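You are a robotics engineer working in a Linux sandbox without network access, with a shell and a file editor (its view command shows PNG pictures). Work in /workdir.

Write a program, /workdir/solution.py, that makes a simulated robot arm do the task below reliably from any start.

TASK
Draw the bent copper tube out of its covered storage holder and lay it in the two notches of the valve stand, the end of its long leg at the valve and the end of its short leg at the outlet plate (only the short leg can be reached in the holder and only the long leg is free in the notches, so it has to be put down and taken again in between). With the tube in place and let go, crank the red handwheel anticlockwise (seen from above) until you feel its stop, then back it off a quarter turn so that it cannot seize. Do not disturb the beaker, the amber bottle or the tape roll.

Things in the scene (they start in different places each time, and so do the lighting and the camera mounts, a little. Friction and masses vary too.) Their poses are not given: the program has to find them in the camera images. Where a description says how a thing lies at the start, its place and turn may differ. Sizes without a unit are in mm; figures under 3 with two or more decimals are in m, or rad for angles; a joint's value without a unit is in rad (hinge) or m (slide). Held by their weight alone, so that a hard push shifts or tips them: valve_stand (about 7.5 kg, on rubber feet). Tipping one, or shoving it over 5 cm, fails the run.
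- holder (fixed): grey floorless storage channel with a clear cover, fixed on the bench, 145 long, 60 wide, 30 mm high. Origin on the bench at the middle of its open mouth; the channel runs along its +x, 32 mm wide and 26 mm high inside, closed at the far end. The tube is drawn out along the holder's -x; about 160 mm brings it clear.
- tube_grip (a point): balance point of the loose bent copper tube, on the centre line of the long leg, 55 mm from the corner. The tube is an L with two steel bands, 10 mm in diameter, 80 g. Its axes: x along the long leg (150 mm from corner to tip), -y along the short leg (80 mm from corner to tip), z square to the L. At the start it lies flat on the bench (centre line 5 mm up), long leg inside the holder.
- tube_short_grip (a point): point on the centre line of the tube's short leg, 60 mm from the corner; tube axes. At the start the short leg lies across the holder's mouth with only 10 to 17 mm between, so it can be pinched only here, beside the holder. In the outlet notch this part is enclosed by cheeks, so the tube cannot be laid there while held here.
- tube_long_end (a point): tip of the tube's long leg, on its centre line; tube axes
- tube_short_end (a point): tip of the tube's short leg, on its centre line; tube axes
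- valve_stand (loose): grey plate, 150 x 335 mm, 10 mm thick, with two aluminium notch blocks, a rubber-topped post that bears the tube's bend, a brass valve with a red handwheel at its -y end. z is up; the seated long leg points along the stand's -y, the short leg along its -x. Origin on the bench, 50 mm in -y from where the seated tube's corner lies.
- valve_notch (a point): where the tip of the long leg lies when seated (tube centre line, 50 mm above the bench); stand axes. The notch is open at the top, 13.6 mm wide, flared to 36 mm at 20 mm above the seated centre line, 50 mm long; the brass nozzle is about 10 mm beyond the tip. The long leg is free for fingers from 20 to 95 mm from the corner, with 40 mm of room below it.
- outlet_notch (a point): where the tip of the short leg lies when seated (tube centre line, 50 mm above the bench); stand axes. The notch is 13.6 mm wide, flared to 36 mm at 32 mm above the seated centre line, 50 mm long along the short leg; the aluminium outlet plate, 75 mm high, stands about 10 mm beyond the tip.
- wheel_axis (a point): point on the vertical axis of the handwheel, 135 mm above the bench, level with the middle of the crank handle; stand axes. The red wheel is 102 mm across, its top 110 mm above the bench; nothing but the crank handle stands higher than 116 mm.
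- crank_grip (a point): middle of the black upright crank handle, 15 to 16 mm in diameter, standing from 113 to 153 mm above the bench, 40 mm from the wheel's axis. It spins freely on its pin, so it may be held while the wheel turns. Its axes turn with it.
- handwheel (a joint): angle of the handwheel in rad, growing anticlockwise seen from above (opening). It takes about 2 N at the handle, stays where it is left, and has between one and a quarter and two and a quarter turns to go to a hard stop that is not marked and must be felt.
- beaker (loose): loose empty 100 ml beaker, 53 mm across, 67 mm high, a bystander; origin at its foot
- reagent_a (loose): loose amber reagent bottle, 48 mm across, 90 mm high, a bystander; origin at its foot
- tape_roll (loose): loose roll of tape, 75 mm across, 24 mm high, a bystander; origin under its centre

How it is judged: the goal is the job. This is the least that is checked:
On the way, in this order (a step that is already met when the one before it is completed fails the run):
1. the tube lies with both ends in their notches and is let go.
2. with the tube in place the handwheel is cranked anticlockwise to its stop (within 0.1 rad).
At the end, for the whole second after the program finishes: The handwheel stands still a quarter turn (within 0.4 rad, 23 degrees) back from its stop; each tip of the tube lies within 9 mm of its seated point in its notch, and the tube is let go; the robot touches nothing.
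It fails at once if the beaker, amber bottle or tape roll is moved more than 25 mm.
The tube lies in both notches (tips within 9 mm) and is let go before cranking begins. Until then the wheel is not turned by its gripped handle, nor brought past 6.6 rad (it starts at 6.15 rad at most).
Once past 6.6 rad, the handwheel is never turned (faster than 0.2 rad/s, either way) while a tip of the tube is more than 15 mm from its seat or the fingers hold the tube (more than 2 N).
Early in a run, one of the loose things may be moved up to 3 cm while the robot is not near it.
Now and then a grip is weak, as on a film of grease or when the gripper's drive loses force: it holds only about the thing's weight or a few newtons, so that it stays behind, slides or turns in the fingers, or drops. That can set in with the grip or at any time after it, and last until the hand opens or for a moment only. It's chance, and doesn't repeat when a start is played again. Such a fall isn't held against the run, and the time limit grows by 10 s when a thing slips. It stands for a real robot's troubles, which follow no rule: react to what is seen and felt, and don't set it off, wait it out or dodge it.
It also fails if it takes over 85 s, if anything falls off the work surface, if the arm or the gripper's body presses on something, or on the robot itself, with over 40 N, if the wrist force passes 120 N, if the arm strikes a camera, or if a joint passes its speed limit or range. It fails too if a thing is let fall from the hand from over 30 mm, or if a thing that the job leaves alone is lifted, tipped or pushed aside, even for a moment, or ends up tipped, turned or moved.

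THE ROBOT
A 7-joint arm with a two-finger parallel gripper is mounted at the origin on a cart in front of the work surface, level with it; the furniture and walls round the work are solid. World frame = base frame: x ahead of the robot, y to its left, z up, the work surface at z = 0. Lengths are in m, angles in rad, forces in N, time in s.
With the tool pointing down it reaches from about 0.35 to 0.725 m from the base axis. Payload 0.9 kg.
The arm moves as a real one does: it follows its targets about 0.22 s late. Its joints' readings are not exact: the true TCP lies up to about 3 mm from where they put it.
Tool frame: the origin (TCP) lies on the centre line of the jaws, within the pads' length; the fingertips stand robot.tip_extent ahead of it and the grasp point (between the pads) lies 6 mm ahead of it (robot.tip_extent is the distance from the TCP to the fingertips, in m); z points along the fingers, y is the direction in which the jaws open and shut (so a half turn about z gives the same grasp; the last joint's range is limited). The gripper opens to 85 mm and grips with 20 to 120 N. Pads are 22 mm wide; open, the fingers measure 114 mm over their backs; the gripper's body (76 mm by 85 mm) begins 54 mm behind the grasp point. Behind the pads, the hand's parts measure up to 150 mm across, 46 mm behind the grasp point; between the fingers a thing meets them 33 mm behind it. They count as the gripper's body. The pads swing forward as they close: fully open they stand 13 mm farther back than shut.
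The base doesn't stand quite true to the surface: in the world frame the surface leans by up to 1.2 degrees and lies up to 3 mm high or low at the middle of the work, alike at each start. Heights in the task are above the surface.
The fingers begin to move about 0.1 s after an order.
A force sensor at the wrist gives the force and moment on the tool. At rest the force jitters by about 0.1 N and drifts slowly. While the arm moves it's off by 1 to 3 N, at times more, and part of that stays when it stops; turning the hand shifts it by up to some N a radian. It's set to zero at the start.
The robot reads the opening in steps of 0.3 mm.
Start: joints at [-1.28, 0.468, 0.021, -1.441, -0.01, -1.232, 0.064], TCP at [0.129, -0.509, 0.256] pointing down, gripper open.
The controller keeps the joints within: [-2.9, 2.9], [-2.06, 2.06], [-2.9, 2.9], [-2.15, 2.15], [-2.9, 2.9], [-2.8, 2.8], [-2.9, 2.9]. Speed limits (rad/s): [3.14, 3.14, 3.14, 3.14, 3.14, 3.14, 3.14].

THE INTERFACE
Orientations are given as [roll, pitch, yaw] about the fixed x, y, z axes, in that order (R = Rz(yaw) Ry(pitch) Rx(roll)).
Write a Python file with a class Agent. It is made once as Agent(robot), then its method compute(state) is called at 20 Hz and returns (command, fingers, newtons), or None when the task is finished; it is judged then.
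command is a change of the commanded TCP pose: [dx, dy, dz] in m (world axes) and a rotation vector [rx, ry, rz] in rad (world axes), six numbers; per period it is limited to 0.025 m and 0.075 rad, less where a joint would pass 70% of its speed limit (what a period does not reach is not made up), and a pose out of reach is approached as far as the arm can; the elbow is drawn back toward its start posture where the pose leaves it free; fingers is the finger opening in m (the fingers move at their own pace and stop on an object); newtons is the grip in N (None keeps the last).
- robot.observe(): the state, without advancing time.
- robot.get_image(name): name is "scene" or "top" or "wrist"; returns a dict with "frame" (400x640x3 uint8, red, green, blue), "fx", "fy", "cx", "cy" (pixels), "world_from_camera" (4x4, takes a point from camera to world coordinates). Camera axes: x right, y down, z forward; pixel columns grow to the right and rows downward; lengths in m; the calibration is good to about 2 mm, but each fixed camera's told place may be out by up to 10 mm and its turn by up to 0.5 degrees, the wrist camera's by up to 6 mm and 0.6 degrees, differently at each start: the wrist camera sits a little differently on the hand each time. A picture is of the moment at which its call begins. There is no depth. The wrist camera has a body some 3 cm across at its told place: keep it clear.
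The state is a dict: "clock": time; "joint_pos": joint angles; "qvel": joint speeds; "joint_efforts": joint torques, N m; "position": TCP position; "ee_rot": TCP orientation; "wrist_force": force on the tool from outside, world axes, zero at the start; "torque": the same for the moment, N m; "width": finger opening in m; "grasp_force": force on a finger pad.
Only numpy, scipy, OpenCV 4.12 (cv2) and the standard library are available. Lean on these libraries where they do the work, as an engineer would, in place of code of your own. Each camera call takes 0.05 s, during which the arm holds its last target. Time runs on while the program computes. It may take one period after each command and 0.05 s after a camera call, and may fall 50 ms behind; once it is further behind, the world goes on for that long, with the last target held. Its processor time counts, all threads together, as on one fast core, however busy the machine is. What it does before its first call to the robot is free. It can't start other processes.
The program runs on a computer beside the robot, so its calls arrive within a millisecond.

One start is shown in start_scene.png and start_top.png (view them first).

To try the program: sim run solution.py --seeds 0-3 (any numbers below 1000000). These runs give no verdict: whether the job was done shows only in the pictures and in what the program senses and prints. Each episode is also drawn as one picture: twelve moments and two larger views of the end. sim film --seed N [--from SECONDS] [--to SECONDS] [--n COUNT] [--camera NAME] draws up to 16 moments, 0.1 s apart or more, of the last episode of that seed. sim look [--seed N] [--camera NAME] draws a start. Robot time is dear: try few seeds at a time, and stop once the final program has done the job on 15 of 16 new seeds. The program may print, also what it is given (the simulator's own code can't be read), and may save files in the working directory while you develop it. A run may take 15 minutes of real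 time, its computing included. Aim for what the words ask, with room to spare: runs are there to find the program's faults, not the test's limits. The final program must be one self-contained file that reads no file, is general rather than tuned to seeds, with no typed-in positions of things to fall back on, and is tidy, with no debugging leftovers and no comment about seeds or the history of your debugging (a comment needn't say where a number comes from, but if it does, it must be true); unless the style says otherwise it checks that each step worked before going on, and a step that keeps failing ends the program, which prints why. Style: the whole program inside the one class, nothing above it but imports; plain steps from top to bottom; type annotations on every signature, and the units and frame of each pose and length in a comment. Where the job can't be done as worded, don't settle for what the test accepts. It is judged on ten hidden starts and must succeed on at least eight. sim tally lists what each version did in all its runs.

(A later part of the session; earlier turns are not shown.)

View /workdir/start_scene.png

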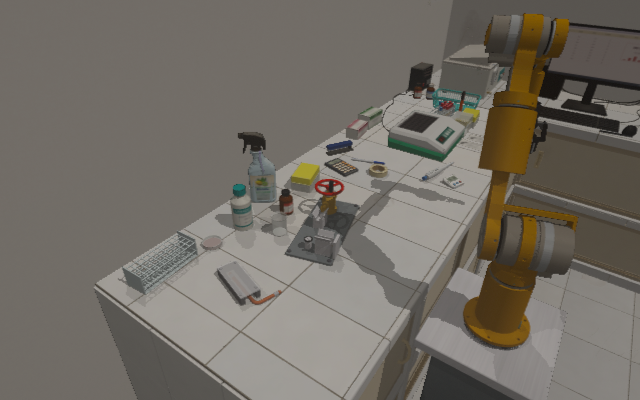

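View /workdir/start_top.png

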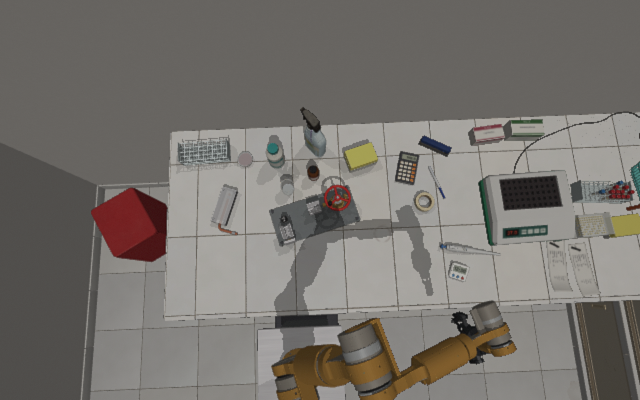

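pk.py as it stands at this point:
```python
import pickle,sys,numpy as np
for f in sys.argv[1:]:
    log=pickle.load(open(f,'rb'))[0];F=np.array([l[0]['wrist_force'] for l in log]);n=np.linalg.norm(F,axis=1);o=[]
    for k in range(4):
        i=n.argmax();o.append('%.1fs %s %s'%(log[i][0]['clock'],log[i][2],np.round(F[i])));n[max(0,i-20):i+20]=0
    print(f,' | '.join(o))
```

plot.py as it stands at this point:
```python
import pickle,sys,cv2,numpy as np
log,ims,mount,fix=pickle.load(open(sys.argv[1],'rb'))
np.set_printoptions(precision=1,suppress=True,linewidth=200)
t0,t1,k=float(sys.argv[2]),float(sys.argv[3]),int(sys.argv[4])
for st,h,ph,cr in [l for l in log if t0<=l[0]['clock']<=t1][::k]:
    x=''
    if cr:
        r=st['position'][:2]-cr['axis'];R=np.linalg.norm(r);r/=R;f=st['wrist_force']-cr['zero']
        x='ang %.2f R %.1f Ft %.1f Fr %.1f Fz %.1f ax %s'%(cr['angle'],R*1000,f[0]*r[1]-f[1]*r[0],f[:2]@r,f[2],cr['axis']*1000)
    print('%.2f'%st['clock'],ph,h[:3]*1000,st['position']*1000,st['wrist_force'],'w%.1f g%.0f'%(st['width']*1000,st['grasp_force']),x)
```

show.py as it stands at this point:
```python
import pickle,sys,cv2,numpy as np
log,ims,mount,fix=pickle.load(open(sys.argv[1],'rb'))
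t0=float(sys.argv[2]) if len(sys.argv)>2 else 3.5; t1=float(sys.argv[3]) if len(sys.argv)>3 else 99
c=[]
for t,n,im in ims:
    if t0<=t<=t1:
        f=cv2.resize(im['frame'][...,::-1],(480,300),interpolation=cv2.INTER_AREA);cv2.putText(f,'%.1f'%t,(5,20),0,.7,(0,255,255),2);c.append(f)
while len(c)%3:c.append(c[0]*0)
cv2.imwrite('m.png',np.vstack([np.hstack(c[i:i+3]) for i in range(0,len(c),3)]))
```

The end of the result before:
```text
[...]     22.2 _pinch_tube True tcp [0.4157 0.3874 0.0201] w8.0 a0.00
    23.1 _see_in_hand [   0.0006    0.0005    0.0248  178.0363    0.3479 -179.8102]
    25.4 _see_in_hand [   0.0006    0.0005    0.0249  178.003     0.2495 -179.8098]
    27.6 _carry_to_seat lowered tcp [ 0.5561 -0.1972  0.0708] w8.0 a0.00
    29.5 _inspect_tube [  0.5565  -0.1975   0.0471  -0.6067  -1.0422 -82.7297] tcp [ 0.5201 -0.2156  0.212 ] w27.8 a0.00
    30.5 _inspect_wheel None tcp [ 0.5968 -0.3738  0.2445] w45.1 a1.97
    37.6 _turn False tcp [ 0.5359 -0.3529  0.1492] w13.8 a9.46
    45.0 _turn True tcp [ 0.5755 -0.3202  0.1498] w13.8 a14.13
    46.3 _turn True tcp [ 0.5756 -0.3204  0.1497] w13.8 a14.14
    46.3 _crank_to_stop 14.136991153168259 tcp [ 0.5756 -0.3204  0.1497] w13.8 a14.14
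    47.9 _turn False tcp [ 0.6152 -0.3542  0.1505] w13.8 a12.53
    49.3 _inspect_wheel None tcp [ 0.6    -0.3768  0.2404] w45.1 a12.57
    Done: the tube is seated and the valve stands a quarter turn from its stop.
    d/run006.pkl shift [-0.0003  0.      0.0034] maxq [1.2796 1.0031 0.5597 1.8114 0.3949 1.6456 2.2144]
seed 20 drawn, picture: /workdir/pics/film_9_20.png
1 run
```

```bash
cd /workdir; python3 pk.py d/run00[456].pkl; python3 plot.py d/run004.pkl 20.3 21.4 2;  python3 plot.py d/run004.pkl 31.5 48 7; python3 show.py d/run004.pkl 26; cp m.png m2.png; python3 show.py d/run006.pkl 3.3
```

View /workdir/m2.png

View /workdir/m.png

```text
d/run004.pkl 26.2s  [-7. -1. 23.] | 21.0s _pinch_tube [  4. -10.  14.] | 9.9s  [-3. -0. 16.] | 41.8s _turn [-3. -1. 16.]
d/run005.pkl 40.6s _turn [14. -1. -6.] | 10.1s  [-3.  0. 15.] | 37.4s _turn [-5. -2. 13.] | 20.1s _pinch_tube [-4. -1. 13.]
d/run006.pkl 44.8s _turn [ 13. -15.  -9.] | 37.5s _turn [ 11.  -5. -14.] | 46.0s _turn [ 12. -11.  -1.] | 33.5s _turn [-6.  4. 14.]
20.30 _pinch_tube [374.1 310.5  16.8] [374.1 310.3  20.1] [ 0.5 -0.3  0.3] w27.8 g0 
20.40 _pinch_tube [374.1 310.5  15.8] [374.1 310.3  19.1] [ 0.8 -0.2  0.6] w27.8 g0 
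20.50 _pinch_tube [374.1 310.5  18.1] [374.1 310.2  18.1] [-0.2 -0.4  7.1] w28.2 g4 
20.60 _pinch_tube [374.1 310.5  19.6] [374.2 310.2  18.1] [-2.3 -1.  12.8] w28.2 g6 
20.70 _pinch_tube [374.1 310.5  19.6] [374.2 310.2  18.1] [-3.3 -0.9 14.7] w28.2 g7 
20.80 _pinch_tube [374.1 310.5  19.6] [374.2 310.2  18.1] [-2.2 -0.4 12.6] w28.2 g6 
20.90 _pinch_tube [374.1 310.5  19.6] [374.1 310.3  18.1] [-1.4 -0.3  8.7] w28.2 g4 
21.00 _pinch_tube [374.1 310.5  19.6] [374.8 308.6  18.4] [  4.  -10.2  14.5] w22.1 g7 
21.10 _pinch_tube [374.1 310.5  19.6] [375.5 308.   18.8] [ 1.  -6.2 14.9] w8.0 g44 
21.20 _carry_to_seat [374.1 310.5  21.2] [375.4 308.   18.8] [ 2.2 -5.1 10.1] w8.0 g41 
21.30 _carry_to_seat [374.1 310.5  29.1] [375.5 308.   18.8] [ 1.8 -4.7 10.2] w8.0 g41 
21.40 _carry_to_seat [374.1 310.5  43.4] [374.8 308.8  19.3] [ 1.2 -0.2 -1.2] w8.0 g39 
31.50  [ 530.7 -292.7  202. ] [ 542.9 -306.   211.1] [ 0.7 -0.3  0.2] w45.1 g0 
31.85  [ 530.7 -292.7  182.7] [ 531.7 -294.2  200.5] [ 1.1 -0.1  0.2] w45.1 g0 
32.20  [ 530.7 -292.7  149.7] [ 531.  -293.2  174.2] [ 1.7 -0.3  0.4] w45.1 g0 
32.55  [ 530.7 -292.7  147. ] [ 530.6 -293.   149.6] [1.4 0.5 0.6] w45.1 g0 ang 2.41 R 39.9 Ft 0.0 Fr 0.0 Fz 0.0 ax [ 560.4 -319.5]
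32.90  [ 530.7 -292.7  147. ] [ 529.5 -292.3  147. ] [-1.8  1.7  3.2] w13.8 g39 ang 2.41 R 41.2 Ft -1.2 Fr 3.2 Fz 2.6 ax [ 560.4 -319.5]
33.25 _turn [ 526.6 -297.5  147. ] [ 529.5 -292.4  147. ] [-1.3  3.4  1.1] w13.8 g39 ang 2.57 R 40.8 Ft 0.5 Fr 3.9 Fz 0.5 ax [ 560.2 -319.3]
33.60 _turn [ 520.  -315.8  146.8] [ 525.4 -298.   147. ] [-3.7  6.4  2.9] w13.8 g39 ang 3.06 R 40.3 Ft 2.5 Fr 7.4 Fz 2.3 ax [ 559.9 -319. ]
33.95 _turn [ 523.4 -337.2  146.8] [ 519.6 -319.8  147. ] [-6.1  2.2  4. ] w13.8 g39 ang 3.62 R 39.2 Ft 1.9 Fr 7.5 Fz 3.4 ax [ 558.9 -318.8]
34.30 _turn [ 538.  -353.4  146.7] [ 526.7 -341.6  147.3] [-4.5 -0.2  1.3] w13.8 g39 ang 4.18 R 38.9 Ft 2.9 Fr 5.1 Fz 0.7 ax [ 558.3 -319. ]
34.65 _turn [ 559.3 -359.   146.6] [ 543.8 -355.9  147.7] [0.1 4.5 3.4] w13.8 g39 ang 4.74 R 39.5 Ft 2.7 Fr -3.2 Fz 2.8 ax [ 558.2 -319.1]
35.00 _turn [ 580.4 -352.   146.6] [ 564.7 -358.7  148. ] [-2.1  5.1  6.9] w13.8 g39 ang 5.30 R 40.5 Ft 2.7 Fr -5.1 Fz 6.3 ax [ 558.2 -318.7]
35.35 _turn [ 594.6 -334.9  146.7] [ 583.6 -350.9  148.4] [-2.2  0.9  5.6] w13.8 g39 ang 5.86 R 41.3 Ft 2.5 Fr -2.5 Fz 5.0 ax [ 558.1 -318.5]
35.70 _turn [ 597.7 -313.   146.7] [ 596.7 -333.3  148.5] [-0.6 -1.   8.2] w13.8 g39 ang 6.42 R 41.4 Ft 2.1 Fr -1.3 Fz 7.6 ax [ 558.1 -318.5]
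36.05 _turn [ 588.7 -292.8  147.1] [ 598.6 -312.   148.4] [ 2.4 -2.6  9.5] w13.8 g40 ang 6.98 R 41.1 Ft 3.2 Fr 0.5 Fz 8.9 ax [ 558.1 -318.5]
36.40 _turn [ 570.4 -280.4  147.3] [ 588.4 -291.7  148.1] [ 3.1 -0.2  6.9] w13.8 g39 ang 7.54 R 40.5 Ft 1.6 Fr 0.9 Fz 6.3 ax [ 558.1 -318.5]
36.75 _turn [ 548.3 -279.7  147.3] [ 569.4 -280.3  147.6] [4.1 2.6 5.9] w13.8 g39 ang 8.10 R 39.8 Ft 2.0 Fr 2.8 Fz 5.3 ax [ 558.1 -318.4]
37.10 _turn [ 529.2 -290.8  147.3] [ 545.7 -281.2  147.2] [3.9 1.1 3.8] w13.8 g39 ang 8.66 R 39.2 Ft 2.7 Fr -0.2 Fz 3.2 ax [ 558.1 -318.4]
37.45 _turn [ 519.  -310.4  146.9] [ 526.5 -295.6  147. ] [ 7.  -0.4 -3.9] w13.8 g39 ang 9.22 R 39.1 Ft 2.6 Fr -5.1 Fz -4.5 ax [ 558.2 -318.5]
37.80 _turn [ 520.2 -329.   145.9] [ 519.3 -313.9  147.1] [ 8.5  2.2 -9.1] w13.8 g39 ang 9.69 R 39.9 Ft 2.5 Fr -6.9 Fz -9.7 ax [ 558.8 -318.7]
38.15 _turn [ 525.  -339.2  145.1] [ 520.6 -330.2  147.1] [ 5.4  3.2 -2.1] w13.8 g40 ang 9.96 R 40.4 Ft 1.4 Fr -4.6 Fz -2.7 ax [ 559.4 -318.7]
38.50 _turn [ 531.3 -346.7  144.8] [ 525.1 -340.1  147.2] [4.4 4.3 0. ] w13.8 g40 ang 10.21 R 40.7 Ft 1.7 Fr -4.6 Fz -0.6 ax [ 559.7 -318.5]
38.85 _turn [ 539.1 -352.7  144.8] [ 532.9 -349.2  147.3] [1.7 4.7 7.6] w13.8 g41 ang 10.45 R 40.8 Ft 2.5 Fr -3.4 Fz 7.0 ax [ 559.8 -318.4]
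39.20 _turn [ 548.2 -356.5  144.9] [ 540.8 -354.5  147.4] [2.2 4.4 8.1] w13.8 g41 ang 10.70 R 41.0 Ft 1.1 Fr -3.9 Fz 7.5 ax [ 559.9 -318.3]
39.55 _turn [ 557.9 -357.8  145.1] [ 549.4 -358.   147.6] [0.1 7.1 9.6] w13.8 g41 ang 10.94 R 41.5 Ft 2.9 Fr -6.1 Fz 9.0 ax [ 560.  -317.9]
39.90 _turn [ 567.8 -356.3  145.4] [ 558.1 -359.3  147.8] [-1.1  8.4 10. ] w13.8 g41 ang 11.19 R 42.3 Ft 2.9 Fr -7.8 Fz 9.4 ax [ 560.1 -317.1]
40.25 _turn [ 577.1 -352.6  145.8] [ 566.8 -358.6  148. ] [-2.1  5.9  9.2] w13.8 g41 ang 11.43 R 42.7 Ft 2.6 Fr -5.9 Fz 8.6 ax [ 560.1 -316.4]
40.60 _turn [ 585.2 -347.   146. ] [ 575.1 -356.   148.2] [-2.2  3.2  7.8] w13.8 g41 ang 11.68 R 42.7 Ft 2.4 Fr -3.8 Fz 7.2 ax [ 560. -316.]
40.95 _turn [ 592.  -339.9  146. ] [ 582.7 -351.6  148.4] [-1.3  1.5  6.3] w13.8 g41 ang 11.92 R 42.3 Ft 1.7 Fr -2.3 Fz 5.7 ax [ 560.  -315.9]
41.30 _turn [ 596.8 -331.4  146. ] [ 589.5 -345.2  148.5] [ 0.1 -1.4  5.5] w13.8 g41 ang 12.17 R 41.6 Ft 2.3 Fr 0.5 Fz 4.9 ax [ 560.  -315.9]
41.65 _turn [ 599.6 -322.1  146. ] [ 596.4 -334.2  148.6] [-0.1 -0.4  7. ] w13.8 g41 ang 12.41 R 40.6 Ft 1.4 Fr -0.9 Fz 6.4 ax [ 560.  -315.9]
42.00 _turn [ 599.8 -312.3  146.7] [ 599.2 -324.4  148.3] [-1.7 -1.3 14.8] w13.8 g41 ang 12.66 R 40.1 Ft 2.3 Fr -2.7 Fz 14.2 ax [ 560.  -315.9]
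42.35 _turn [ 597.6 -302.7  147.4] [ 599.2 -314.1  148.3] [-0.  -1.8 12.1] w13.8 g41 ang 12.90 R 39.4 Ft 2.2 Fr -1.5 Fz 11.5 ax [ 559.9 -315.9]
42.70 _turn [ 593.3 -293.9  147.7] [ 596.8 -304.4  148.3] [-0.  -1.8  9.3] w13.8 g41 ang 13.15 R 38.7 Ft 1.8 Fr -2.0 Fz 8.7 ax [ 559.9 -315.9]
43.05 _turn [ 586.9 -286.5  147.9] [ 592.1 -295.7  148.2] [ 1.1 -1.8  7.9] w13.8 g41 ang 13.39 R 38.1 Ft 1.8 Fr -1.5 Fz 7.3 ax [ 559.8 -315.9]
43.40 _turn [ 579.  -280.8  148. ] [ 585.4 -288.4  148. ] [ 0.9 -2.2  7.2] w13.8 g41 ang 13.64 R 37.5 Ft 1.5 Fr -2.2 Fz 6.6 ax [ 559.8 -315.9]
43.75 _turn [ 569.9 -277.2  148. ] [ 577.4 -283.1  147.8] [ 1.8 -1.6  6.3] w13.8 g41 ang 13.88 R 37.3 Ft 1.4 Fr -1.6 Fz 5.7 ax [ 559.8 -315.9]
44.10 _turn [ 574.4 -278.8  148. ] [ 573.1 -281.2  148. ] [11.8 -7.4 -5.4] w13.8 g40 ang 13.76 R 37.2 Ft 12.5 Fr -3.7 Fz -6.0 ax [ 559.8 -316. ]
44.45 _turn [ 573.  -278.2  147.7] [ 573.6 -281.4  147.9] [ 4.8 -2.9 -2.7] w13.8 g40 ang 13.80 R 37.2 Ft 4.5 Fr -1.9 Fz -3.3 ax [ 559.8 -316. ]
44.80 _turn [ 570.3 -277.5  147.3] [ 573.6 -281.4  147.7] [ 4.4 -4.   5.4] w13.8 g41 ang 13.87 R 37.3 Ft 4.5 Fr -3.0 Fz 4.8 ax [ 559.8 -316.1]
45.15 _turn [ 574.1 -278.9  147.3] [ 573.2 -281.3  147.8] [10.6 -6.3  2.1] w13.8 g40 ang 13.77 R 37.4 Ft 11.0 Fr -3.0 Fz 1.5 ax [ 559.7 -316.2]
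45.50 _turn [ 574.4 -279.   147.3] [ 573.5 -281.5  147.9] [ 5.2 -2.8 -0.4] w13.8 g40 ang 13.76 R 37.4 Ft 4.8 Fr -1.7 Fz -1.0 ax [ 559.7 -316.2]
45.85 _turn [ 583.5 -284.2  147. ] [ 574.  -281.5  147.8] [-2.4 -0.8  2.8] w13.8 g41 ang 13.50 R 37.6 Ft -3.0 Fr -2.6 Fz 2.2 ax [ 559.7 -316.3]
46.20 _turn [ 594.2 -297.2  147. ] [ 584.8 -287.6  148. ] [-5.1 -3.1  5.6] w13.8 g41 ang 13.08 R 38.8 Ft -2.5 Fr -7.0 Fz 5.0 ax [ 559.3 -316.8]
46.55 _turn [ 598.6 -313.5  147.1] [ 594.7 -299.6  148.2] [-5.1 -0.5  7.2] w13.8 g41 ang 12.66 R 40.0 Ft -2.0 Fr -6.3 Fz 6.6 ax [ 558.8 -317.2]
46.90 _turn [ 596.8 -328.7  147.2] [ 599.2 -314.   148.5] [-2.2  2.   7.4] w13.8 g41 ang 12.28 R 41.0 Ft -1.8 Fr -3.5 Fz 6.8 ax [ 558.4 -317.3]
47.25  [ 595.2 -333.   147.2] [ 598.7 -326.1  148.6] [1.4 2.2 5.3] w13.8 g41 ang 12.16 R 41.3 Ft -1.7 Fr -0.3 Fz 4.7 ax [ 558.4 -317.3]
47.60  [ 595.2 -333.   147.2] [ 598.2 -328.4  148.6] [2.2 1.9 5.7] w13.8 g41 ang 12.16 R 41.3 Ft -1.6 Fr 0.4 Fz 5.1 ax [ 558.4 -317.3]
47.95  [ 595.2 -333.   147.2] [ 598.2 -328.4  148.6] [2.2 1.5 5.5] w13.8 g41 ang 12.16 R 41.3 Ft -1.2 Fr 0.6 Fz 4.9 ax [ 558.4 -317.3]
```

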